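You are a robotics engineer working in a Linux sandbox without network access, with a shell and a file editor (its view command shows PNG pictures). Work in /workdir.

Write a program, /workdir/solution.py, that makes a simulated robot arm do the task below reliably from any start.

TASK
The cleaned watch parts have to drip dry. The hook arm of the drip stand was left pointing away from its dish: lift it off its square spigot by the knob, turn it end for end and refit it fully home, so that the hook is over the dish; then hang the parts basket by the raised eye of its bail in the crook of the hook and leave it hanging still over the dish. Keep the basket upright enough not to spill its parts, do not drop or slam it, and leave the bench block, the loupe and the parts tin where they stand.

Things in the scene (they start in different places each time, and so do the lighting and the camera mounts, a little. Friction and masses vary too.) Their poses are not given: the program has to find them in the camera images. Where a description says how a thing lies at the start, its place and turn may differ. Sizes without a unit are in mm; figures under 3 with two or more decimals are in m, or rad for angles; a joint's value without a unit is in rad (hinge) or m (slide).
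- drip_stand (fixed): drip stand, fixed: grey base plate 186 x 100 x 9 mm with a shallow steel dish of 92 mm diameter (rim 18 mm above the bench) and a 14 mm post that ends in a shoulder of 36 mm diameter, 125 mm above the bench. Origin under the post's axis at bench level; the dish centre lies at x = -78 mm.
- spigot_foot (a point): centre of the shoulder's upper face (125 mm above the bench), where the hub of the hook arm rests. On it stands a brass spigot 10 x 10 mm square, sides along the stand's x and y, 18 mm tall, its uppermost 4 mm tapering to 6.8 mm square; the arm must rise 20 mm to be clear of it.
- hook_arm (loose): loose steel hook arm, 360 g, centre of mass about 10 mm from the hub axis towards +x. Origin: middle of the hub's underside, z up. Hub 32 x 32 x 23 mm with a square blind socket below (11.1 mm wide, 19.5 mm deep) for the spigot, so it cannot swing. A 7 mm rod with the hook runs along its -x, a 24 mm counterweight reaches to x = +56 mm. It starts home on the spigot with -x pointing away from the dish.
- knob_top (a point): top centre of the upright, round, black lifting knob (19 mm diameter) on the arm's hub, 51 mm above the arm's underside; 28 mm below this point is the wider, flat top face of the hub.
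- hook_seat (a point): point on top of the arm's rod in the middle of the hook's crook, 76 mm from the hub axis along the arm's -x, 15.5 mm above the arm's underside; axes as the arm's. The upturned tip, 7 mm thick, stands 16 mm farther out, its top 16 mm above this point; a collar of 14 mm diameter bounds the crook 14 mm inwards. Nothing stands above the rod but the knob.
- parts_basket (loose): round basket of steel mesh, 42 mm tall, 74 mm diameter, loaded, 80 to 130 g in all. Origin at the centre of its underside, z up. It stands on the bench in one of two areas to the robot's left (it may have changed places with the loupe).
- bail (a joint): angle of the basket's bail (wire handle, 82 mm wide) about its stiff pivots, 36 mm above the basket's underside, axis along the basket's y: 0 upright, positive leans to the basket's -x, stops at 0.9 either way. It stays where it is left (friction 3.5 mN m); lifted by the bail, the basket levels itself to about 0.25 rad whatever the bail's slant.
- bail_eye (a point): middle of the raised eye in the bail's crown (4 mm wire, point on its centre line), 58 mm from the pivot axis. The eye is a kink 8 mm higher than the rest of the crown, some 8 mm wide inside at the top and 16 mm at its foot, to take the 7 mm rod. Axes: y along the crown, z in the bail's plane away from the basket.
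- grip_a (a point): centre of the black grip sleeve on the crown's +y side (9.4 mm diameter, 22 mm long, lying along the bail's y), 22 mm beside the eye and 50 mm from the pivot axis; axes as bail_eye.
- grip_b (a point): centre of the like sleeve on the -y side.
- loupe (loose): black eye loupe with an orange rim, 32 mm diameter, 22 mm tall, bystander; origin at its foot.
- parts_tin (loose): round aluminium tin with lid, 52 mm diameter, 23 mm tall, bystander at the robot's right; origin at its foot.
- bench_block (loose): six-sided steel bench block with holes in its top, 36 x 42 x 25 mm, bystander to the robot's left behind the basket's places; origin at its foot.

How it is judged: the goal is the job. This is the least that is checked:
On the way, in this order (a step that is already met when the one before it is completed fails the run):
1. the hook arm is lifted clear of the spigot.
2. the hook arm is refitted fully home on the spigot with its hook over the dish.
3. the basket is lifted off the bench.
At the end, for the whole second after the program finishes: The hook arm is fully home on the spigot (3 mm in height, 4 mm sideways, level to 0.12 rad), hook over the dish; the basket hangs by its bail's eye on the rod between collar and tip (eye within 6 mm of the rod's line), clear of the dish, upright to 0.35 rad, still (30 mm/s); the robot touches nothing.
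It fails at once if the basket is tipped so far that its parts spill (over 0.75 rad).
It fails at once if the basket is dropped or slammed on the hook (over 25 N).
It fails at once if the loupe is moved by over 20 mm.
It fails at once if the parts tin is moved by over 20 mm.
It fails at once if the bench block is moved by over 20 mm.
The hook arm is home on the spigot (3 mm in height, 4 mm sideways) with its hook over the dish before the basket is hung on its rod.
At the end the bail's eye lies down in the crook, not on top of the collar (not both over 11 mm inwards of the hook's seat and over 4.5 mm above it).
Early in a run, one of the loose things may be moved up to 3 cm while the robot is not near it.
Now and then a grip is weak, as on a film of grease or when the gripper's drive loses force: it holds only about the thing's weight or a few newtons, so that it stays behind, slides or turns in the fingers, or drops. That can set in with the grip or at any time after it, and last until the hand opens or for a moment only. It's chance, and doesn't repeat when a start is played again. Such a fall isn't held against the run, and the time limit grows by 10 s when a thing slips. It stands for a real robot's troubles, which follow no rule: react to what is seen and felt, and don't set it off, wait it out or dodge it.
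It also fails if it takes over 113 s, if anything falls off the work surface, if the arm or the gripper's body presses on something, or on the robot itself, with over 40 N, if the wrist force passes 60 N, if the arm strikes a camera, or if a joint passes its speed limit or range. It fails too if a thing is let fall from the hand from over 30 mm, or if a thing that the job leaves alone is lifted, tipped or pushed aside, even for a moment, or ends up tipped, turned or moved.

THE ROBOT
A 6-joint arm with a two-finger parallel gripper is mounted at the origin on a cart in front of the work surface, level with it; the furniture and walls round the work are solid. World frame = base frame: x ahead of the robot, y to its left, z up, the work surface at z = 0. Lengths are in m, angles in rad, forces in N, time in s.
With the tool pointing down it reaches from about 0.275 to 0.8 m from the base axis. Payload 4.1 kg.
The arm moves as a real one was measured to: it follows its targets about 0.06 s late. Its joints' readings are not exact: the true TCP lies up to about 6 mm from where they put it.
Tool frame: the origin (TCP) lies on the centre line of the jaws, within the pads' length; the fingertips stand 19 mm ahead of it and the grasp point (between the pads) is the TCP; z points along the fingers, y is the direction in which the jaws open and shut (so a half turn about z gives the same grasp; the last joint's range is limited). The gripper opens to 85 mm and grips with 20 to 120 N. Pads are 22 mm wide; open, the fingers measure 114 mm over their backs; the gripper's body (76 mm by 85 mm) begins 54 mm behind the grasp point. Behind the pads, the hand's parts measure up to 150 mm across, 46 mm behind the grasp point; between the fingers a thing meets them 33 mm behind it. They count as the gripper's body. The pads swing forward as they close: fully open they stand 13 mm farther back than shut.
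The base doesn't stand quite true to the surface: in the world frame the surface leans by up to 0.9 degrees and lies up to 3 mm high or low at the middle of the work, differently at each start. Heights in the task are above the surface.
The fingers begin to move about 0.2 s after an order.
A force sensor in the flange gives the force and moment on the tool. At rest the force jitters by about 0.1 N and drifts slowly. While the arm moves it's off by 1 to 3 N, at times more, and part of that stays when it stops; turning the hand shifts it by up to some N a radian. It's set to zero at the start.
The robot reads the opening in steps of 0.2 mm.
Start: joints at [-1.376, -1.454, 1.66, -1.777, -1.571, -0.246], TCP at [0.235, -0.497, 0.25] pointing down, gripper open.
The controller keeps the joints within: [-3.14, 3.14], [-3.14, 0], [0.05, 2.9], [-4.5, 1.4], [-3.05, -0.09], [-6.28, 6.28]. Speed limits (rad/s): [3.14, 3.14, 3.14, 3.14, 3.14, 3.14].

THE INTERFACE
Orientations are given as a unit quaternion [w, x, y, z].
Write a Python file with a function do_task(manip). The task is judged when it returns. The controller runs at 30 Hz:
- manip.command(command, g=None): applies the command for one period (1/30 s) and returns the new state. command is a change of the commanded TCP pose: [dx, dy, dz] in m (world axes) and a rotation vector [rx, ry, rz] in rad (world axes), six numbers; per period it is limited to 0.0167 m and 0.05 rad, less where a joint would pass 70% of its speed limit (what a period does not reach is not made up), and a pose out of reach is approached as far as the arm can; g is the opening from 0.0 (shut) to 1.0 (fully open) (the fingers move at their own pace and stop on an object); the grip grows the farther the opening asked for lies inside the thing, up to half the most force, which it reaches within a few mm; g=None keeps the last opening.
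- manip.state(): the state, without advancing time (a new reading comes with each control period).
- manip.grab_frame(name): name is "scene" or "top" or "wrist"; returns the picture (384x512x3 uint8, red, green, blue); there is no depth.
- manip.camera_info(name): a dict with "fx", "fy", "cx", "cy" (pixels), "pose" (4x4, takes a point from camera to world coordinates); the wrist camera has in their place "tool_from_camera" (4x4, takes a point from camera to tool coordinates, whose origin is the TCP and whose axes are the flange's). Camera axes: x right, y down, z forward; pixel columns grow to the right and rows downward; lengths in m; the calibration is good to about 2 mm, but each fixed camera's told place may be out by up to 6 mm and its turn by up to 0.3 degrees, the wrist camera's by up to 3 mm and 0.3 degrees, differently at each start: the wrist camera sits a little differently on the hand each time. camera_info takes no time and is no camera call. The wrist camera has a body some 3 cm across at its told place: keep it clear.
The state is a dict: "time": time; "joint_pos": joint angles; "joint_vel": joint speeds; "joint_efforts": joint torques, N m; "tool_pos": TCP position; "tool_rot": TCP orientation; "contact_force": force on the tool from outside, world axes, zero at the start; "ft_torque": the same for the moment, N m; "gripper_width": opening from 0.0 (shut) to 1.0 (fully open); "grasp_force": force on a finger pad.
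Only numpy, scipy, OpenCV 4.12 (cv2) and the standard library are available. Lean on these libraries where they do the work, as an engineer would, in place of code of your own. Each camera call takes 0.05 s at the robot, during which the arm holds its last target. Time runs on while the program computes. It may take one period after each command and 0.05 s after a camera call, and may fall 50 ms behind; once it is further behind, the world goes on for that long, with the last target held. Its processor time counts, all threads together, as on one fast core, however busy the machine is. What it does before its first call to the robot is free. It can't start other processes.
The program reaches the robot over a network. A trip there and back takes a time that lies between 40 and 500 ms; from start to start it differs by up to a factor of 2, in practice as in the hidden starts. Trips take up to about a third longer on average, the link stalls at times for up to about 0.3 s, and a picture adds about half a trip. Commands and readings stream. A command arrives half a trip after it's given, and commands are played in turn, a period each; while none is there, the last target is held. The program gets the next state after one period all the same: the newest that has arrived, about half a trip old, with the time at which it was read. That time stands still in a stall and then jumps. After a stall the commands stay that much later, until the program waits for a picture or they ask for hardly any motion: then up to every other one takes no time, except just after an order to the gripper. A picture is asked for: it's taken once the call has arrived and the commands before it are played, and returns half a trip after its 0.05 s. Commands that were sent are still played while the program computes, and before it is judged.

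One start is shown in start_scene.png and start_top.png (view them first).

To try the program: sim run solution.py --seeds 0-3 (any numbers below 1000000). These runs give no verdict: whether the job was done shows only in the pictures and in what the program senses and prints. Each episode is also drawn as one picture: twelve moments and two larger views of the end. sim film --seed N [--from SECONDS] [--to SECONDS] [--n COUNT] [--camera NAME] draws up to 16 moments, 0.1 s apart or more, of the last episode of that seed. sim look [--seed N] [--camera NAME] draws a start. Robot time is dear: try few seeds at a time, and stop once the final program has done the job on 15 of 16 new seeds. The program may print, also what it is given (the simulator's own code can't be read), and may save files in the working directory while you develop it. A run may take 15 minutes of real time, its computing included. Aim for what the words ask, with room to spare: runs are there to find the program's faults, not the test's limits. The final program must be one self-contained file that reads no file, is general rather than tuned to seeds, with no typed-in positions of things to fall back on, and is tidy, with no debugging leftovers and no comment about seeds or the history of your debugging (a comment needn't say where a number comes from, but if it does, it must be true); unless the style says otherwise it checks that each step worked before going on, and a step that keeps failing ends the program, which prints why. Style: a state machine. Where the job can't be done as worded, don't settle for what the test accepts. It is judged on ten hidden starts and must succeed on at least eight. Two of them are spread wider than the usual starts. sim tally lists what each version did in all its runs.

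```bash
cd /workdir; ls -la; sim --help; sim run --help; sim film --help; sim look --help; nproc; python3 -c "import numpy,scipy,cv2;print(numpy.__version__,scipy.__version__,cv2.__version__)"
```

View /workdir/start_scene.png

View /workdir/start_top.png

```text
total 572
drwxr-xr-x  3 agent agent   4096 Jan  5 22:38 .
drwxr-xr-x 23 root  root    4096 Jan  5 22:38 ..
drwxr-xr-x  2 agent agent   4096 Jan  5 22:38 pics
-rw-r--r--  1 agent agent 258847 Jan  1  1970 start_scene.png
-rw-r--r--  1 agent agent 308874 Jan  1  1970 start_top.png
usage: sim [-h] {run,look,film,tally} ...

positional arguments:
  {run,look,film,tally}

options:
  -h, --help            show this help message and exit
usage: sim run [-h] [--seeds SEEDS] [--film] program

positional arguments:
  program

options:
  -h, --help     show this help message and exit
  --seeds SEEDS
  --film
usage: sim film [-h] [--seed SEED] [--from START] [--to STOP] [--n N]
                [--camera CAMERA]

options:
  -h, --help       show this help message and exit
  --seed SEED
  --from START
  --to STOP
  --n N
  --camera CAMERA
usage: sim look [-h] [--seed SEED] [--camera CAMERA]

options:
  -h, --help       show this help message and exit
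  --seed SEED
  --camera CAMERA
4
2.3.5 1.16.1 4.12.0
```

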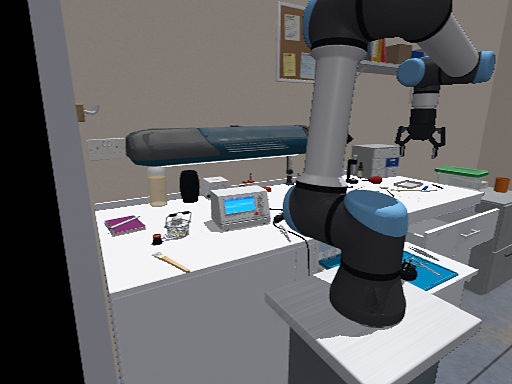

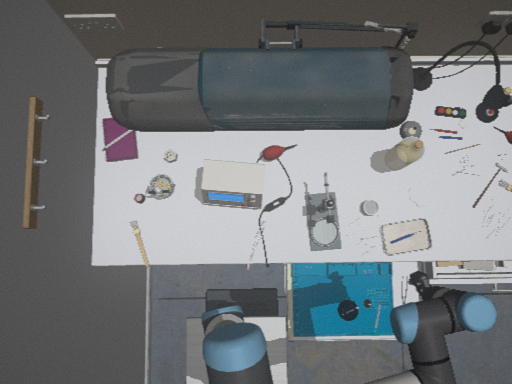

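```bash
cd /workdir; for s in 0 1 2 3 4 5; do sim look --seed $s --camera top; done; sim look --seed 0 --camera wrist; sim look --seed 1 --camera scene; ls pics; sim tally
```

```bash
cd /workdir; mkdir -p dev; cat > dev/p0.py <<'E'
import numpy as np, cv2, time
def do_task(m):
    np.set_printoptions(precision=4,suppress=True)
    for n in ['scene','top','wrist']:
        print(n,m.camera_info(n))
    print(m.state())
    for n in ['scene','top','wrist']:
        im=m.grab_frame(n); print(m.state()['time'])
        cv2.imwrite('dev/p0_%s.png'%n,im[...,::-1])
    for i in range(40):
        s=m.command([0,0,0.003 if i<15 else 0,0,0,0]); print(i,s['time'],s['tool_pos'],s['contact_force'])
E
time sim run dev/p0.py --seeds 0; ls dev pics
```

```text
picture: /workdir/pics/look_1.png
picture: /workdir/pics/look_2.png
picture: /workdir/pics/look_3.png
picture: /workdir/pics/look_4.png
picture: /workdir/pics/look_5.png
picture: /workdir/pics/look_6.png
picture: /workdir/pics/look_7.png
picture: /workdir/pics/look_8.png
look_1.png
look_2.png
look_3.png
look_4.png
look_5.png
look_6.png
look_7.png
look_8.png
no runs yet
```

```text
seed 0: ran (4.24 s)
  peaks (forces smoothed over 0.04 s; joint_speed as a share of its limit): {'wrist_N': 1.32, 'joint_speed': 0.07}
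  printed:
    scene {'fx': 295.8760299385835, 'fy': 295.8760299385835, 'cx': 255.01524468218267, 'cy': 190.45711358054663, 'pose': array([[-0.5342, -0.1983,  0.8218, -0.3506],
           [-0.8446,  0.1648, -0.5093,  0.4532],
           [-0.0345, -0.9662, -0.2555,  0.3884],
           [ 0.    ,  0.    ,  0.    ,  1.    ]])}
    top {'fx': 434.27858814910456, 'fy': 434.27858814910456, 'cx': 255.99641971551594, 'cy': 194.4787101345773, 'pose': array([[ 0.0027, -0.9928,  0.1198,  0.3808],
           [-1.    , -0.0019,  0.0067, -0.0525],
           [-0.0064, -0.1198, -0.9928,  1.4325],
           [ 0.    ,  0.    ,  0.    ,  1.    ]])}
    wrist {'fx': 427.0152935331662, 'fy': 427.0152935331662, 'cx': 260.2652006469955, 'cy': 195.4997606362802, 'tool_from_camera': array([[-0.0006, -0.963 , -0.2696,  0.0681],
           [ 1.    , -0.0008,  0.001 ,  0.0232],
           [-0.0012, -0.2696,  0.963 , -0.1226],
           [ 0.    ,  0.    ,  0.    ,  1.    ]])}
    {'time': 0.0, 'joint_pos': array([-1.3761, -1.4535,  1.66  , -1.7773, -1.5708, -0.2461]), 'joint_vel': array([ 0.0019, -0.0009, -0.003 , -0.001 , -0.0021,  0.    ]), 'joint_efforts': array([ -0.1585, -27.6331, -22.7198,  -2.5377,  -0.0018,   0.0018]), 'tool_pos': array([ 0.2347, -0.4974,  0.2503]), 'tool_rot': array([-0.    ,  0.8446, -0.5354, -0.    ]), 'contact_force': array([0., 0., 0.]), 'ft_torque': array([-0.0001, -0.0013,  0.0008]), 'grasp_force': 0.0, 'gripper_width': 1.0001405152224825}
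    0.325
    0.8333
    1.2667
    0 1.3 [ 0.2347 -0.4974  0.2503] [ 0.1038 -0.0601  0.0392]
    1 1.325 [ 0.2347 -0.4974  0.2503] [ 0.0332 -0.0568 -0.0414]
    2 1.3417 [ 0.2347 -0.4974  0.2503] [ 0.1923 -0.0381 -0.1335]
    3 1.375 [ 0.2347 -0.4974  0.2503] [ 0.1821 -0.0638  0.0568]
    4 1.4083 [ 0.2347 -0.4974  0.2503] [0.2948 0.0836 0.1002]
    5 1.5083 [ 0.2347 -0.4974  0.2503] [ 0.174   0.0805 -0.0508]
    6 1.5417 [ 0.2347 -0.4974  0.2503] [ 0.1771 -0.0473 -0.0567]
    7 1.5667 [ 0.2347 -0.4974  0.2503] [ 0.0393 -0.0738  0.022 ]
    8 1.6 [ 0.2346 -0.4974  0.2503] [-0.0129  0.103  -0.5012]
    9 1.6333 [ 0.2346 -0.4973  0.2511] [ 0.0693 -0.0471 -1.5779]
    10 1.675 [ 0.2346 -0.4972  0.2539] [-0.3552  0.0007 -0.9676]
    11 1.7083 [ 0.2346 -0.4973  0.257 ] [ 0.1601  0.2277 -0.4141]
    12 1.7417 [ 0.2347 -0.4973  0.2601] [ 0.3187  0.3399 -0.1619]
    13 1.7667 [ 0.2347 -0.4974  0.2624] [-0.1742  0.8584 -0.8868]
    14 1.775 [ 0.2347 -0.4974  0.2632] [-0.242   0.7942 -0.4903]
    15 1.8083 [ 0.2347 -0.4974  0.2662] [-0.1693  0.2891 -0.6649]
    16 1.8417 [ 0.2346 -0.4974  0.2693] [-0.1304  0.1227 -0.4479]
    17 1.875 [ 0.2347 -0.4974  0.2723] [-0.0139  0.179  -0.4076]
    18 1.8917 [ 0.2347 -0.4974  0.2738] [ 0.6129  0.2773 -0.2105]
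    19 1.925 [ 0.2347 -0.4974  0.2768] [ 0.7815  0.3723 -0.5006]
    20 1.9583 [ 0.2347 -0.4974  0.2798] [ 0.3986 -0.2756 -0.4846]
    21 2.025 [ 0.2347 -0.4974  0.2858] [ 0.1992  0.4596 -0.779 ]
    22 2.0583 [ 0.2347 -0.4974  0.2888] [-0.0027  0.117  -0.3823]
    23 2.0917 [ 0.2347 -0.4974  0.2918] [-0.1164  0.1656 -0.6188]
    24 2.0917 [ 0.2347 -0.4974  0.2918] [-0.1164  0.1656 -0.6188]
    25 2.125 [ 0.2347 -0.4975  0.2943] [-0.6542  0.2372  1.5321]
    26 2.1583 [ 0.2347 -0.4976  0.2955] [-0.3058  0.3652  0.4953]
    27 2.1917 [ 0.2347 -0.4976  0.2957] [-0.2406  0.2122 -0.412 ]
    28 2.275 [ 0.2347 -0.4974  0.2954] [-0.3091  0.5496 -0.4591]
    29 2.3083 [ 0.2347 -0.4974  0.2953] [-0.3258  0.4285 -0.4567]
    30 2.3167 [ 0.2347 -0.4974  0.2953] [-0.2632  0.3936 -0.4542]
    31 2.325 [ 0.2347 -0.4974  0.2954] [-0.2633  0.1924 -0.5148]
    32 2.3583 [ 0.2347 -0.4974  0.2953] [-0.2977  0.5286 -0.5413]
    33 2.3917 [ 0.2347 -0.4974  0.2953] [-0.1551  0.2325 -0.7534]
    34 2.425 [ 0.2347 -0.4974  0.2953] [-0.37    0.3597 -0.4848]
    35 2.4583 [ 0.2347 -0.4974  0.2953] [-0.077   0.2924 -0.5095]
    36 2.4917 [ 0.2347 -0.4974  0.2953] [-0.2815  0.1264 -0.5592]
    37 2.525 [ 0.2347 -0.4974  0.2953] [-0.3279  0.2372 -0.4335]
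    38 2.5833 [ 0.2347 -0.4974  0.2953] [-0.1268  0.3742 -0.5188]
    39 2.6167 [ 0.2347 -0.4974  0.2953] [-0.2452  0.3194 -0.5397]
seed 0 drawn, picture: /workdir/pics/film_1_0.png
1 run
dev:
p0.py
p0_scene.png
p0_top.png
p0_wrist.png

pics:
film_1_0.png
look_1.png
look_2.png
look_3.png
look_4.png
look_5.png
look_6.png
look_7.png
look_8.png

real	0m22.978s
user	0m0.027s
sys	0m0.004s
```

```bash
cd /workdir; python3 -c "
import cv2,numpy as np
ims=[cv2.imread('pics/look_%d.png'%i) for i in range(1,7)]
print(ims[0].shape)
ims=[cv2.resize(i[100:290,80:440],None,fx=2.6,fy=2.6,interpolation=cv2.INTER_CUBIC) for i in ims]
cv2.imwrite('dev/m.png',np.vstack([np.hstack(ims[i:i+2]) for i in (0,2,4)]))
"
```

View /workdir/dev/m.png

View /workdir/pics/film_1_0.png

View /workdir/dev/p0_wrist.png

```text
(384, 512, 3)
```

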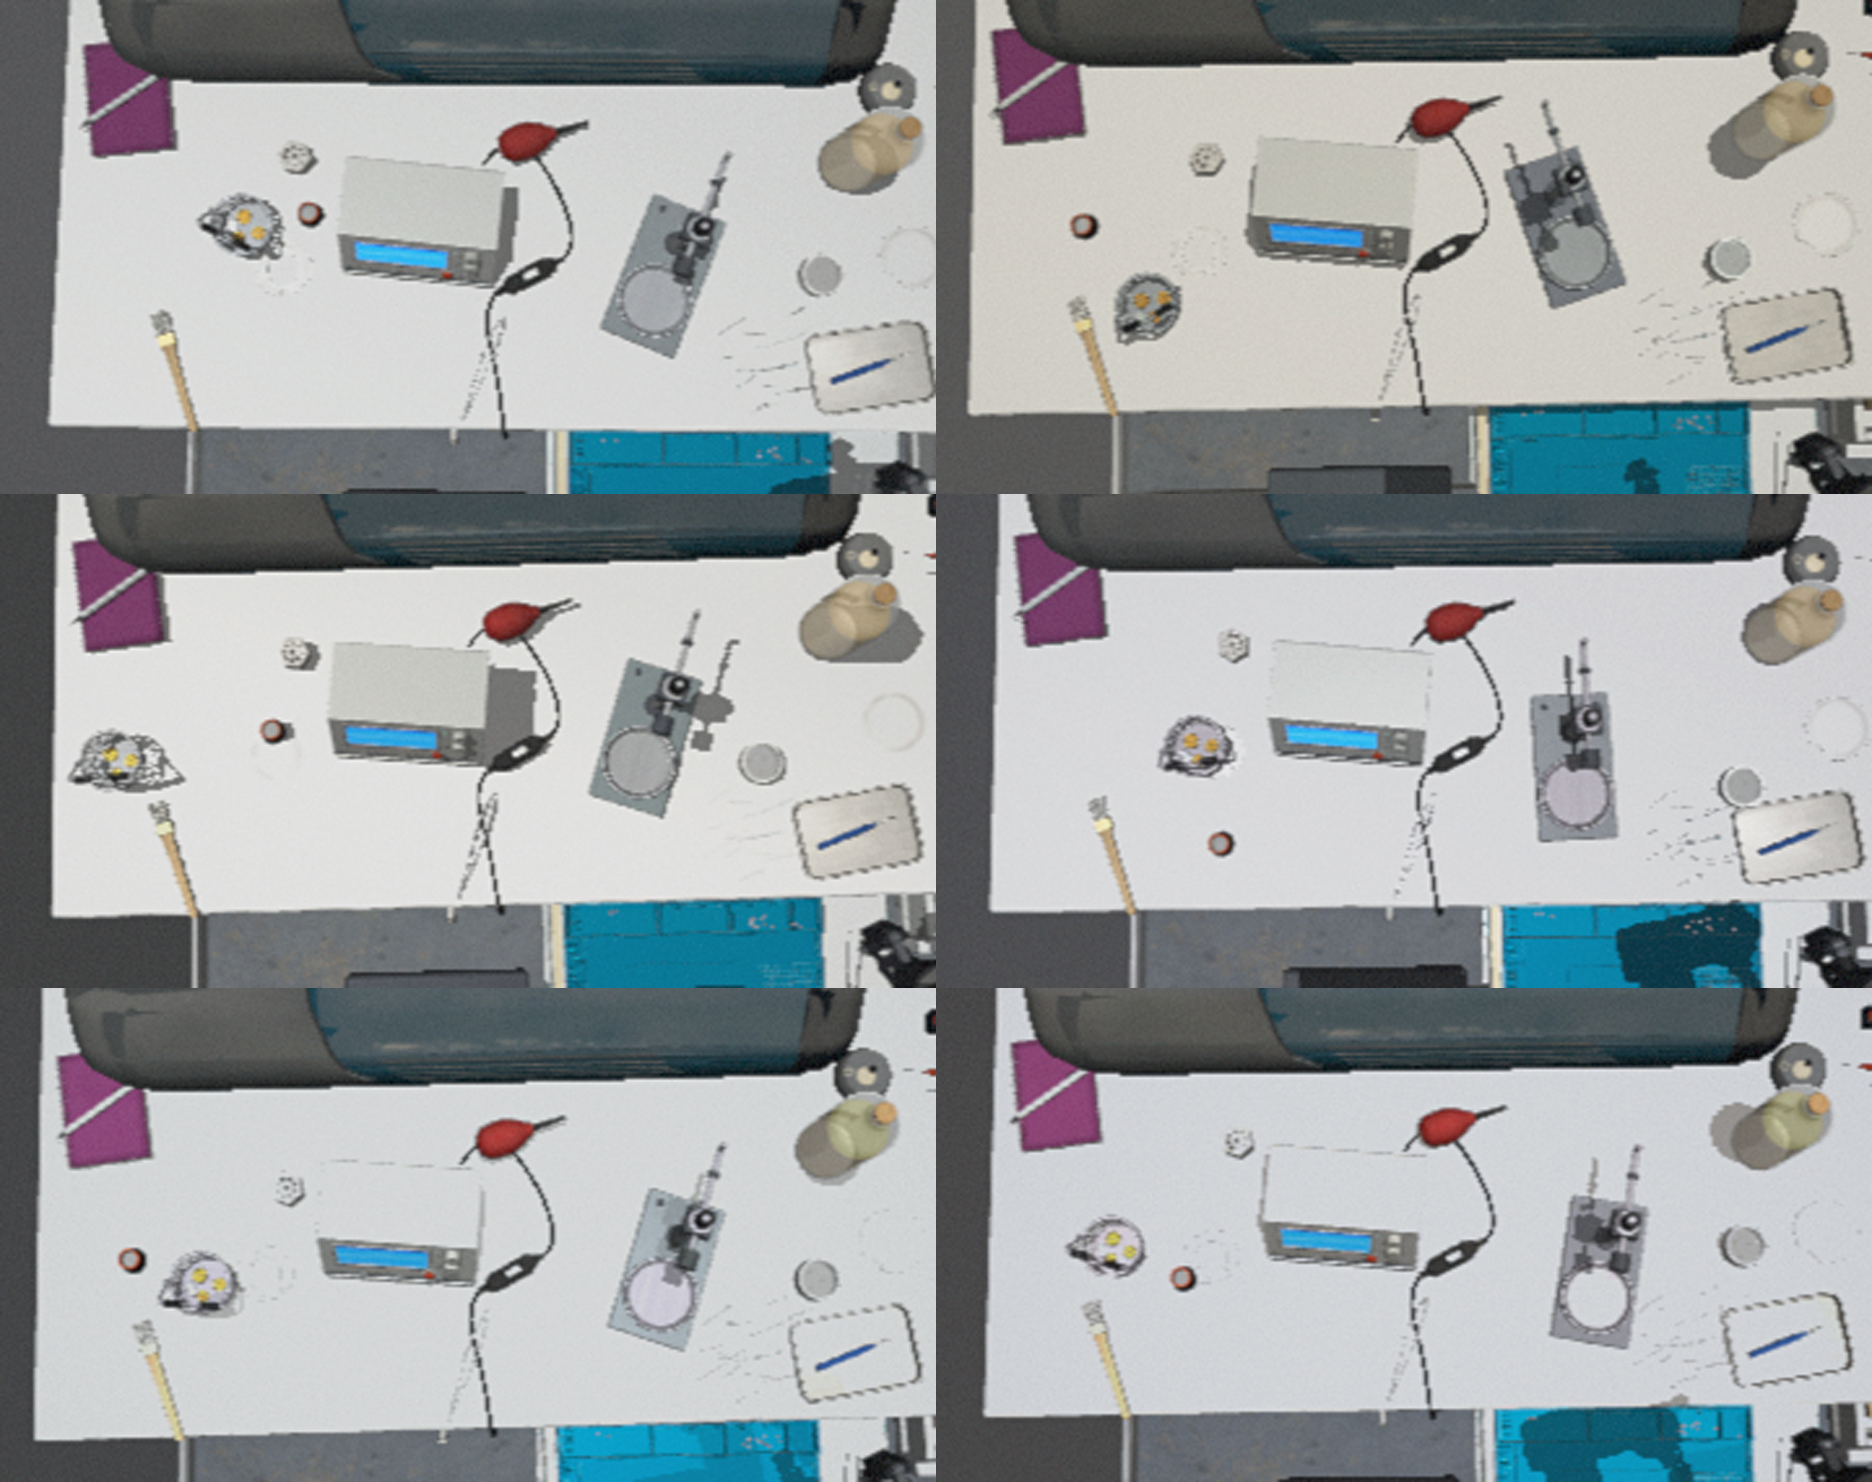

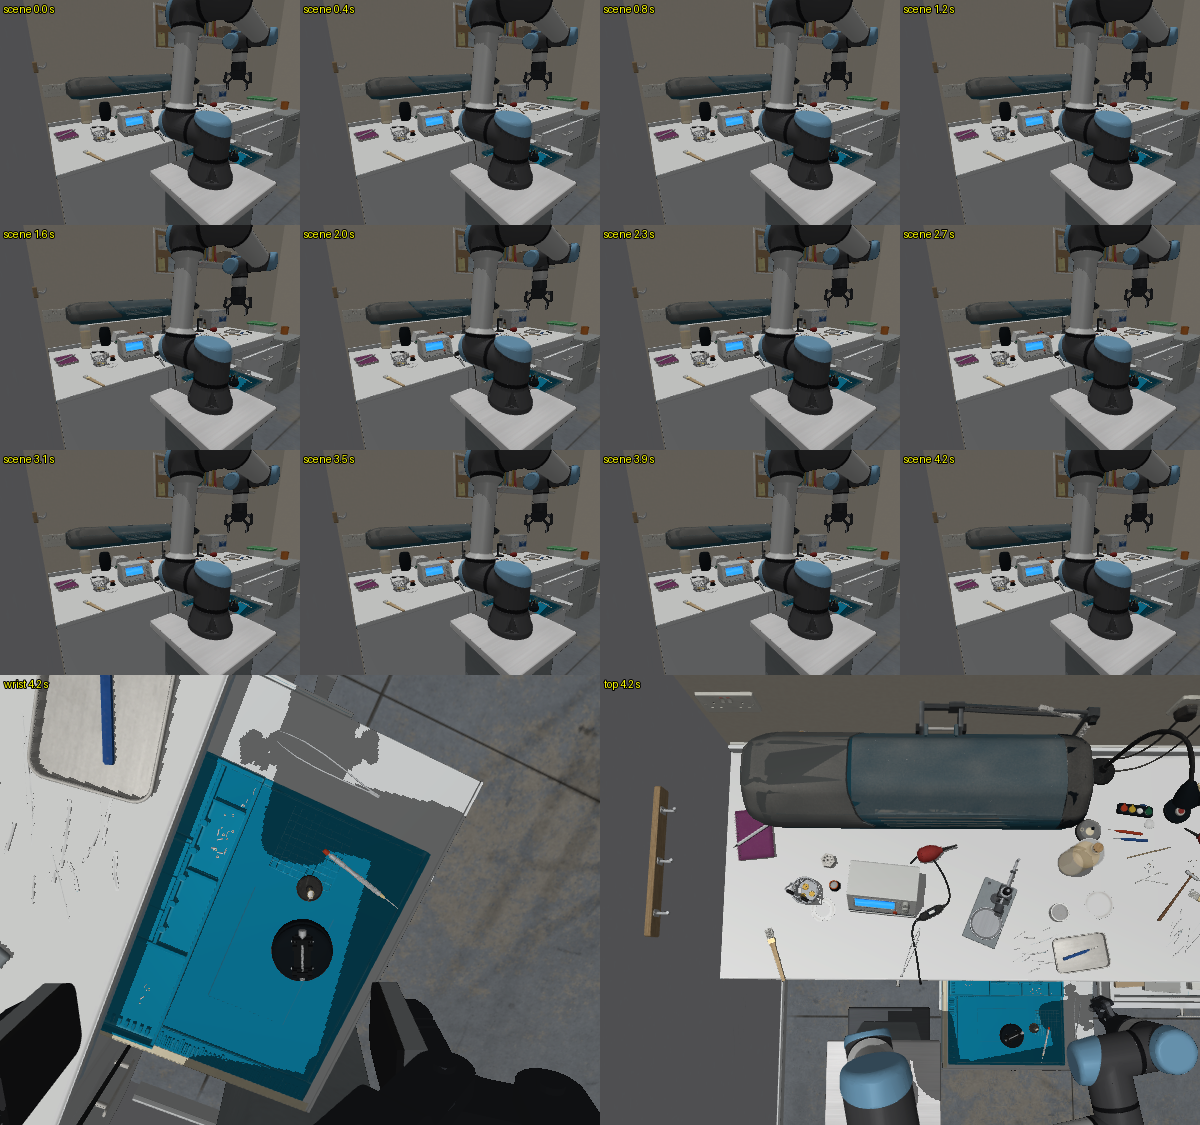

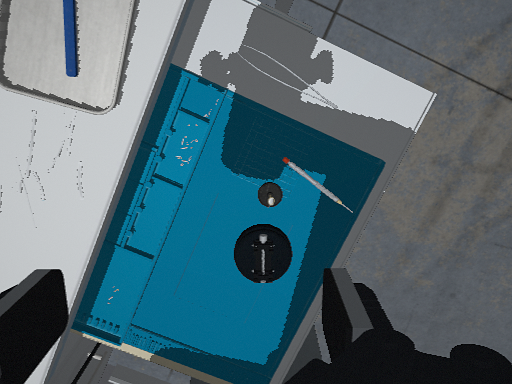

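```bash
cd /workdir; for s in $(seq 6 23); do sim look --seed $s --camera top >/dev/null; done; ls pics | wc -l
cat > dev/base.py <<'E'
import cv2
import numpy as np
from scipy.ndimage import map_coordinates
from scipy.optimize import least_squares
from scipy.spatial.transform import Rotation

cv2.setNumThreads(1)
PERIOD = 1 / 30
UP = np.array([0.0, 0.0, 1.0])

def rot(vector):
    return Rotation.from_rotvec(vector).as_matrix()

def frame(position, rotation=np.eye(3)):
    pose = np.eye(4)
    pose[:3, :3], pose[:3, 3] = rotation, position
    return pose

def apply(pose, points):
    return np.asarray(points, float) @ pose[:3, :3].T + pose[:3, 3]

def wrap(angle):
    return (angle + np.pi) % (2 * np.pi) - np.pi

def tool_down(heading):
    return rot(UP * heading) @ np.diag([1.0, -1.0, -1.0])

class View:
    def __init__(self, image, info, tool=None):
        self.image, self.tool, self.info = image, tool, info
        self.focal = np.array([info["fx"], info["fy"]])
        self.centre = np.array([info["cx"], info["cy"]])
        self.pose = info["pose"] if tool is None else tool @ info["tool_from_camera"]
    def project(self, points, pose=None):
        pose = self.pose if pose is None else pose
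        local = (np.asarray(points) - pose[:3, 3]) @ pose[:3, :3]
        return local[..., :2] / local[..., 2:] * self.focal + self.centre
    def plan(self, xs, ys, z):
        grid = np.stack(np.meshgrid(xs, ys, [z], indexing="ij"), -1)[:, :, 0]
        pixels = self.project(grid).astype(np.float32)
        return cv2.remap(self.image, pixels, None, cv2.INTER_LINEAR, borderMode=cv2.BORDER_REPLICATE).astype(np.float32)

CELL=0.0025
def spot_stand(view):
    xs, ys = np.arange(0.2, 0.82, CELL), np.arange(-0.7, 0.25, CELL)
    grey = view.plan(xs, ys, 0.009).mean(2)
    grey = np.clip(grey / np.percentile(grey, 75), 0.65, 0.95)
    span = np.arange(-48, 49) * CELL
    gx, gy = np.meshgrid(span, span, indexing="ij")
    best = (-1,)
    for yaw in np.arange(-np.pi, np.pi, np.pi/36):
        x = gx * np.cos(yaw) + gy * np.sin(yaw)
        y = gy * np.cos(yaw) - gx * np.sin(yaw)
        outside = np.maximum(abs(x) - 0.093, abs(y) - 0.05)
        plate = (outside < 0) & (np.hypot(x + 0.078 - 0.039, y) > 0.044)
        border = (outside > 0) & (outside < 0.015)
        kernel = (border / border.sum() - plate / plate.sum()).astype(np.float32)
        _, score, _, (j, i) = cv2.minMaxLoc(cv2.matchTemplate(grey, kernel, cv2.TM_CCORR))
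        if score > best[0]:
            best = (score, xs[i + 48]+0.039*np.cos(yaw), ys[j + 48]+0.039*np.sin(yaw), yaw)
    return best

def spot_basket(view):
    xs, ys = np.arange(0.3, 0.72, CELL), np.arange(-0.5, 0.5, CELL)
    plan = view.plan(xs, ys, 0.025)
    grey = plan.mean(2); white=np.percentile(grey,75)
    fine = np.minimum(abs(grey - cv2.medianBlur(grey, 5))/white, 0.1)
    disc = cv2.getStructuringElement(cv2.MORPH_ELLIPSE, (31, 31)).astype(np.float32)
    mesh = cv2.filter2D(fine, -1, disc / disc.sum())
    brass = (np.minimum(plan[..., 0], plan[..., 1]*1.2) - plan[..., 2] > 0.25*white).astype(np.float32)
    score = mesh * (1 + np.minimum(cv2.filter2D(brass, -1, disc) / 30, 1))
    _, peak, _, (j, i) = cv2.minMaxLoc(score)
    s2=score.copy(); cv2.circle(s2,(j,i),30,0,-1)
    return peak, xs[i], ys[j], s2.max()
E
cat > dev/t1.py <<'E'
from base import *
info={'fx': 434.278, 'fy': 434.278, 'cx': 255.996, 'cy': 194.478, 'pose': np.array([[ 0.0027, -0.9928,  0.1198,  0.3808],[-1.    , -0.0019,  0.0067, -0.0525],[-0.0064, -0.1198, -0.9928,  1.4325],[0,0,0,1]])}
import time
out=[]
for i in list(range(1,7))+list(range(9,27)):
    im=cv2.imread('../pics/look_%d.png'%i); v=View(im[...,::-1].copy(),info)
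    t=time.time();s=spot_stand(v); b=spot_basket(v); print(i,np.round(s,3),np.round(b,3),round(time.time()-t,2))
    for p in ([s[1],s[2],.176],[s[1]-.078*np.cos(s[3]),s[2]-.078*np.sin(s[3]),.015],[b[1],b[2],.025]):
        cv2.circle(im,tuple(np.round(v.project(p)).astype(int).tolist()),2,(0,0,255),-1)
    out.append(cv2.resize(im[110:280,80:400],None,fx=1.5,fy=1.5))
cv2.imwrite('m.png',np.vstack([np.hstack(out[i:i+4]) for i in range(0,24,4)]))
E
cd dev; python3 t1.py
```

View /workdir/dev/m.png

```text
27
1 [ 0.257  0.554 -0.316 -0.349] [0.083 0.573 0.218 0.035] 0.1
2 [ 0.264  0.614 -0.244  0.349] [0.079 0.473 0.265 0.033] 0.1
3 [ 0.246  0.595 -0.29  -0.262] [0.099 0.523 0.368 0.037] 0.1
4 [ 0.245  0.559 -0.264  0.087] [0.087 0.54  0.203 0.037] 0.1
5 [ 0.182  0.547 -0.318 -0.349] [0.08  0.485 0.298 0.037] 0.1
6 [ 0.247  0.546 -0.307 -0.175] [0.089 0.533 0.31  0.037] 0.1
9 [ 0.188  0.518 -0.307 -0.175] [0.083 0.565 0.405 0.033] 0.1
10 [ 0.237  0.533 -0.294 -0.175] [0.08  0.575 0.3   0.038] 0.1
11 [ 0.236  0.513 -0.336  0.175] [0.09  0.42  0.255 0.046] 0.1
12 [ 0.253  0.578 -0.308  0.175] [0.081 0.59  0.215 0.039] 0.1
13 [ 0.269  0.548 -0.355 -0.262] [0.064 0.46  0.173 0.03 ] 0.1
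14 [ 0.241  0.504 -0.313 -0.349] [0.102 0.6   0.183 0.054] 0.09
15 [ 0.201  0.495 -0.33  -0.262] [0.086 0.595 0.188 0.04 ] 0.1
16 [ 0.249  0.603 -0.332 -0.175] [0.073 0.555 0.31  0.032] 0.1
17 [ 0.259  0.545 -0.28   0.262] [0.08  0.57  0.313 0.033] 0.1
18 [ 0.214  0.542 -0.313 -0.349] [0.081 0.505 0.193 0.033] 0.1
19 [ 0.227  0.566 -0.352 -0.175] [0.095 0.52  0.218 0.04 ] 0.1
20 [ 0.234  0.564 -0.296 -0.087] [0.076 0.563 0.208 0.036] 0.1
21 [ 0.27   0.512 -0.313 -0.349] [0.08  0.578 0.18  0.035] 0.1
22 [ 0.266  0.517 -0.281 -0.349] [0.065 0.605 0.23  0.039] 0.1
23 [ 0.235  0.502 -0.313 -0.   ] [0.097 0.573 0.375 0.044] 0.1
24 [ 0.259  0.582 -0.261 -0.349] [0.066 0.483 0.22  0.033] 0.1
25 [ 0.194  0.541 -0.271 -0.087] [0.089 0.613 0.22  0.038] 0.1
26 [ 0.199  0.522 -0.263 -0.349] [0.089 0.55  0.22  0.054] 0.1
```

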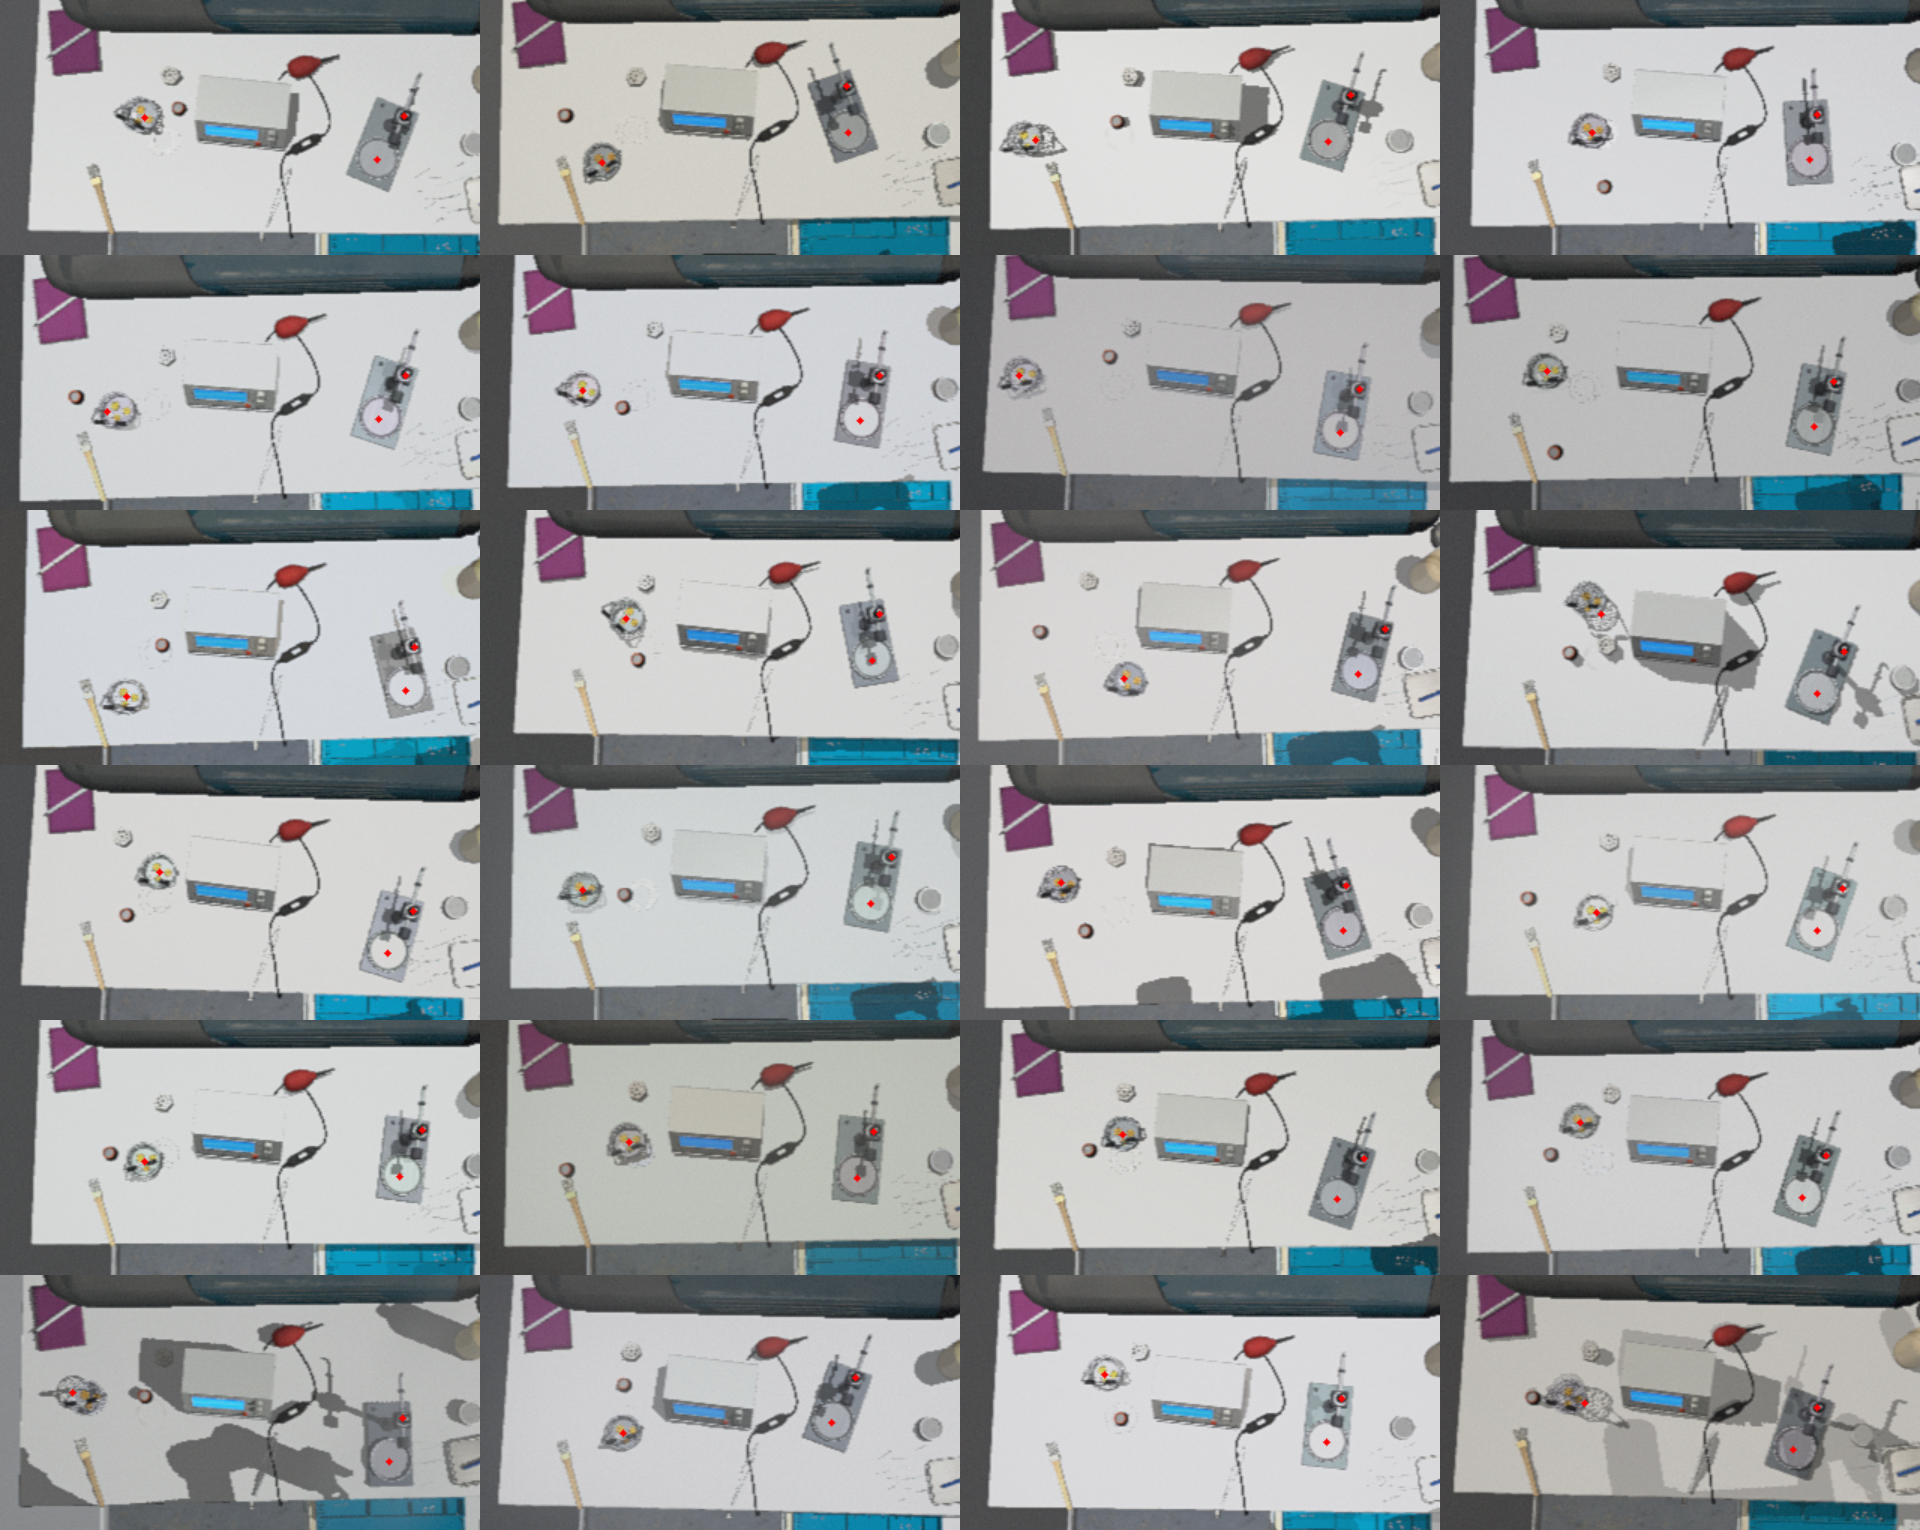

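```bash
cd /workdir; cat > dev/robot0.py <<'E'
class Robot:
    def __init__(self, manip):
        self.manip = manip
        self.state = manip.state()
        self.target = self.pose
        self.info = {name: manip.camera_info(name) for name in ("top", "wrist","scene")}
    @property
    def pose(self):
        return frame(self.state["tool_pos"], Rotation.from_quat(self.state["tool_rot"], scalar_first=True).as_matrix())
    def step(self, target=None, opening=None):
        target = self.target if target is None else target
        turn = Rotation.from_matrix(target[:3, :3] @ self.target[:3, :3].T).as_rotvec()
        self.state = self.manip.command(np.r_[target[:3, 3] - self.target[:3, 3], turn], None if opening is None else opening / 0.085)
        self.target = target
    def move(self, position, rotation=None, speed=0.25, turn_rate=1.0):
        start = self.target
        rotation = start[:3, :3] if rotation is None else rotation
        shift = np.array(position) - start[:3, 3]
        turn = Rotation.from_matrix(rotation @ start[:3, :3].T).as_rotvec()
        n = int(max(np.linalg.norm(shift) / speed, np.linalg.norm(turn) / turn_rate) / PERIOD) + 1
        pace = np.convolve(np.ones(n), np.hanning(12)[1:-1])
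        for s in np.cumsum(pace) / pace.sum():
            self.step(frame(start[:3, 3] + s * shift, rot(s * turn) @ start[:3, :3]))
    def wait(self, t):
        for _ in range(round(t / PERIOD)): self.step()
    def look(self, name="wrist"):
        self.wait(0.3)
        image = self.manip.grab_frame(name)
        self.state = self.manip.state()
        print(name, self.state['time'], (self.pose-self.target)[:3,3]*1000, self.state['joint_pos'], self.state['contact_force'],self.state['ft_torque'])
        return View(image, self.info[name], self.pose if name == "wrist" else None)
E
cat > dev/p1_main.py <<'E'
import pickle, time
def do_task(m):
    np.set_printoptions(precision=3,suppress=True)
    r=Robot(m); V=[]
    top=r.look('top'); V.append(top)
    _,sx,sy,yaw=spot_stand(top); _,bx,by,_=spot_basket(top)
    print(sx,sy,yaw,bx,by)
    r.move([sx-.1,sy,.25],tool_down(yaw-np.pi))
    r.move([sx,sy,.21],tool_down(yaw-1.5*np.pi)); V.append(r.look())
    r.move([sx,sy,.21],tool_down(yaw-np.pi)); V.append(r.look())
    r.move([sx,sy,.21],tool_down(yaw-.5*np.pi)); V.append(r.look())
    V.append(r.look('scene'))
    r.move([sx-.08,sy-.1,.21],tool_down(yaw-.5*np.pi)); V.append(r.look())
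    r.move([.45,0,.22],tool_down(-np.pi)); V.append(r.look())
    r.move([bx,by,.22],tool_down(-np.pi)); V.append(r.look())
    r.move([bx,by,.15],tool_down(-np.pi)); V.append(r.look())
    r.move([bx,by,.15],tool_down(-np.pi/2)); V.append(r.look())
    r.step(opening=0.019); r.wait(1.2); V.append(r.look())
    V.append(r.look('scene'))
    pickle.dump([(v.image,v.info,v.tool) for v in V],open('dev/d1_%d.pkl'%(top.focal[0]*1000),'wb'))
E
cat dev/base.py dev/robot0.py dev/p1_main.py > dev/p1.py; time sim run dev/p1.py --seeds 0,20,23; ls dev
```

```text
seed 0: ran (27.14 s, 0.1 s of it while the program computed)
  peaks (forces smoothed over 0.04 s; joint_speed as a share of its limit): {'wrist_N': 3.65, 'joint_speed': 0.39}
  printed:
    top 0.6333 [ 0.013  0.001 -0.001] [-1.376 -1.454  1.66  -1.777 -1.571 -0.246] [-0.018 -0.002 -0.094] [ 0.011 -0.005 -0.012]
    0.5541480122106507 -0.3158387855897096 -0.34906585039886906 0.5725000000000002 0.2175000000000007
    wrist 6.075 [ 0.017 -0.007  0.015] [-0.73  -1.225  1.478 -1.825 -1.571  4.332] [ -6.831 -10.214   0.032] [-0.344  0.224  0.11 ]
    wrist 8.875 [ 0.019  0.012 -0.003] [-0.73  -1.225  1.478 -1.824 -1.571  2.761] [  2.042 -12.022   0.016] [-0.398 -0.076  0.093]
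    wrist 11.5417 [ 0.016 -0.022  0.018] [-0.73  -1.225  1.478 -1.825 -1.571  1.19 ] [ 3.636 -2.809 -0.293] [-0.105 -0.13   0.01 ]
    scene 12.3333 [ 0.011  0.006 -0.02 ] [-0.73  -1.225  1.478 -1.825 -1.571  1.19 ] [ 3.828 -2.661 -0.045] [-0.091 -0.107 -0.008]
    wrist 13.9167 [ 0.003 -0.014 -0.012] [-0.934 -1.241  1.501 -1.831 -1.571  0.986] [ 4.087 -2.47  -0.091] [-0.073 -0.153 -0.008]
    wrist 16.6583 [0.021 0.    0.028] [-0.302 -1.68   1.967 -1.858 -1.571  2.839] [  3.917 -10.338   0.201] [-0.348 -0.111  0.06 ]
    wrist 18.8083 [0.017 0.    0.026] [ 0.142 -1.29   1.54  -1.821 -1.571  3.284] [  4.168 -10.671   0.154] [-0.379 -0.152  0.066]
    wrist 20.1667 [-0.011 -0.008 -0.037] [ 0.142 -1.236  1.656 -1.991 -1.571  3.284] [  3.887 -10.095   0.336] [-0.375 -0.149  0.052]
    wrist 22.9083 [ 0.016  0.007 -0.011] [ 0.142 -1.236  1.656 -1.991 -1.571  1.713] [ 2.5   -0.692  0.114] [-0.033 -0.108 -0.011]
    wrist 24.9583 [ 0.015 -0.008  0.003] [ 0.142 -1.236  1.656 -1.991 -1.571  1.713] [ 2.381 -0.83   0.099] [-0.038 -0.093 -0.006]
    scene 25.6833 [ 0.004 -0.008  0.005] [ 0.142 -1.236  1.656 -1.991 -1.571  1.713] [ 2.584 -0.74  -0.056] [-0.031 -0.085 -0.001]
seed 20: ran (25.52 s, 0.1 s of it while the program computed)
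  peaks (forces smoothed over 0.04 s; joint_speed as a share of its limit): {'wrist_N': 2.38, 'joint_speed': 0.44}
  printed:
    top 0.525 [ 0.001  0.01  -0.004] [-1.376 -1.454  1.66  -1.777 -1.571 -0.246] [ 0.042 -0.12  -0.042] [-0.012  0.011 -0.005]
    0.4765000000000002 -0.3525000000000075 -3.552713678800501e-15 0.5625000000000002 0.34000000000000075
    wrist 5.475 [-0.006 -0.002 -0.024] [-0.865 -1.33   1.618 -1.859 -1.571  3.847] [-0.324 -9.774  0.385] [-0.095  0.016 -0.191]
    wrist 8.0667 [-0.01  -0.016  0.006] [-0.865 -1.33   1.618 -1.859 -1.571  2.277] [ 5.699 -5.476  0.455] [-0.054 -0.067 -0.169]
    wrist 10.5917 [ 0.001  0.013 -0.002] [-0.865 -1.33   1.618 -1.859 -1.571  0.706] [ 1.996  0.054 -0.018] [-0.002 -0.028 -0.028]
    scene 11.225 [ 0.004 -0.009  0.001] [-0.865 -1.33   1.618 -1.859 -1.571  0.706] [2.183 0.286 0.044] [-0.004 -0.016 -0.043]
    wrist 12.6917 [0.002 0.009 0.006] [-1.076 -1.309  1.591 -1.853 -1.571  0.495] [2.003 0.063 0.284] [ 0.006 -0.044 -0.031]
    wrist 15.45 [-0.001  0.021 -0.015] [-0.302 -1.68   1.967 -1.858 -1.571  2.839] [ 6.119 -5.964  0.249] [-0.05  -0.067 -0.174]
    wrist 17.8167 [-0.012  0.019 -0.003] [ 0.338 -1.184  1.396 -1.782 -1.571  3.48 ] [ 5.821 -5.548  0.001] [-0.055 -0.066 -0.147]
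    wrist 19.0417 [ 0.024 -0.006  0.003] [ 0.338 -1.136  1.513 -1.947 -1.571  3.48 ] [ 5.915 -5.307  0.584] [-0.044 -0.081 -0.161]
    wrist 21.5583 [-0.011  0.03  -0.001] [ 0.338 -1.136  1.513 -1.947 -1.571  1.909] [2.221 0.275 0.194] [ 0.011 -0.021 -0.011]
    wrist 23.4333 [-0.004 -0.002 -0.006] [ 0.338 -1.136  1.513 -1.947 -1.571  1.909] [2.292 0.156 0.116] [-0.015 -0.018 -0.014]
    scene 24.125 [ 0.021 -0.     0.036] [ 0.338 -1.136  1.513 -1.947 -1.571  1.909] [2.172 0.254 0.038] [ 0.003 -0.019 -0.026]
seed 23: ran (26.1 s, 0.1 s of it while the program computed)
  peaks (forces smoothed over 0.04 s; joint_speed as a share of its limit): {'wrist_N': 2.75, 'joint_speed': 0.4}
  printed:
    top 0.6 [-0.008  0.009  0.003] [-1.376 -1.454  1.66  -1.777 -1.571 -0.246] [ 0.013 -0.12   0.052] [ 0.    -0.006  0.011]
    0.5041480122106506 -0.3083387855897098 -0.34906585039886906 0.5250000000000001 0.1850000000000006
    wrist 5.9333 [-0.006 -0.01   0.015] [-0.778 -1.334  1.623 -1.86  -1.571  4.284] [-9.336  1.782  0.048] [-0.018 -0.044  0.09 ]
    wrist 8.55 [-0.015  0.016 -0.015] [-0.778 -1.334  1.623 -1.86  -1.571  2.713] [-7.556 -5.322  0.107] [ 0.023 -0.035 -0.152]
    wrist 11.1583 [-0.013 -0.006 -0.037] [-0.778 -1.334  1.623 -1.86  -1.571  1.142] [-0.955 -3.64   0.054] [ 0.009 -0.005 -0.134]
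    scene 11.9333 [-0.018  0.012 -0.014] [-0.778 -1.334  1.623 -1.86  -1.571  1.142] [-0.916 -3.677  0.19 ] [ 0.008 -0.011 -0.13 ]
    wrist 13.4917 [-0.009 -0.013  0.004] [-0.996 -1.339  1.629 -1.861 -1.571  0.924] [-0.305 -3.42   0.047] [ 0.026  0.011 -0.118]
    wrist 16.1833 [-0.011 -0.006 -0.004] [-0.302 -1.68   1.967 -1.858 -1.571  2.839] [-6.009 -6.384 -0.245] [ 0.041 -0.026 -0.192]
    wrist 18.1167 [-0.017  0.013 -0.011] [ 0.096 -1.42   1.702 -1.852 -1.571  3.237] [-5.983 -6.266  0.263] [ 0.041 -0.027 -0.179]
    wrist 19.4 [-0.006  0.011 -0.006] [ 0.096 -1.36   1.82  -2.031 -1.571  3.237] [-5.777 -6.005  0.151] [ 0.03  -0.023 -0.193]
    wrist 22.0167 [-0.011  0.01  -0.001] [ 0.096 -1.36   1.82  -2.031 -1.571  1.666] [ 0.106 -2.017  0.281] [ 0.009 -0.01  -0.067]
    wrist 23.9833 [-0.008  0.003  0.002] [ 0.096 -1.36   1.82  -2.031 -1.571  1.667] [ 0.28  -1.826  0.062] [ 0.007 -0.008 -0.076]
    scene 24.675 [ 0.001 -0.002 -0.011] [ 0.096 -1.36   1.82  -2.031 -1.571  1.666] [ 0.147 -2.018  0.209] [ 0.007 -0.002 -0.079]
seed 0 drawn, picture: /workdir/pics/film_4_0.png
seed 20 drawn, picture: /workdir/pics/film_4_20.png
seed 23 drawn, picture: /workdir/pics/film_4_23.png
3 run
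base.py
d1_434278.pkl
m.png
p0.py
p0_scene.png
p0_top.png
p0_wrist.png
p1.py
p1_main.py
robot0.py
t1.py

real	0m55.468s
user	0m0.027s
sys	0m0.008s
```

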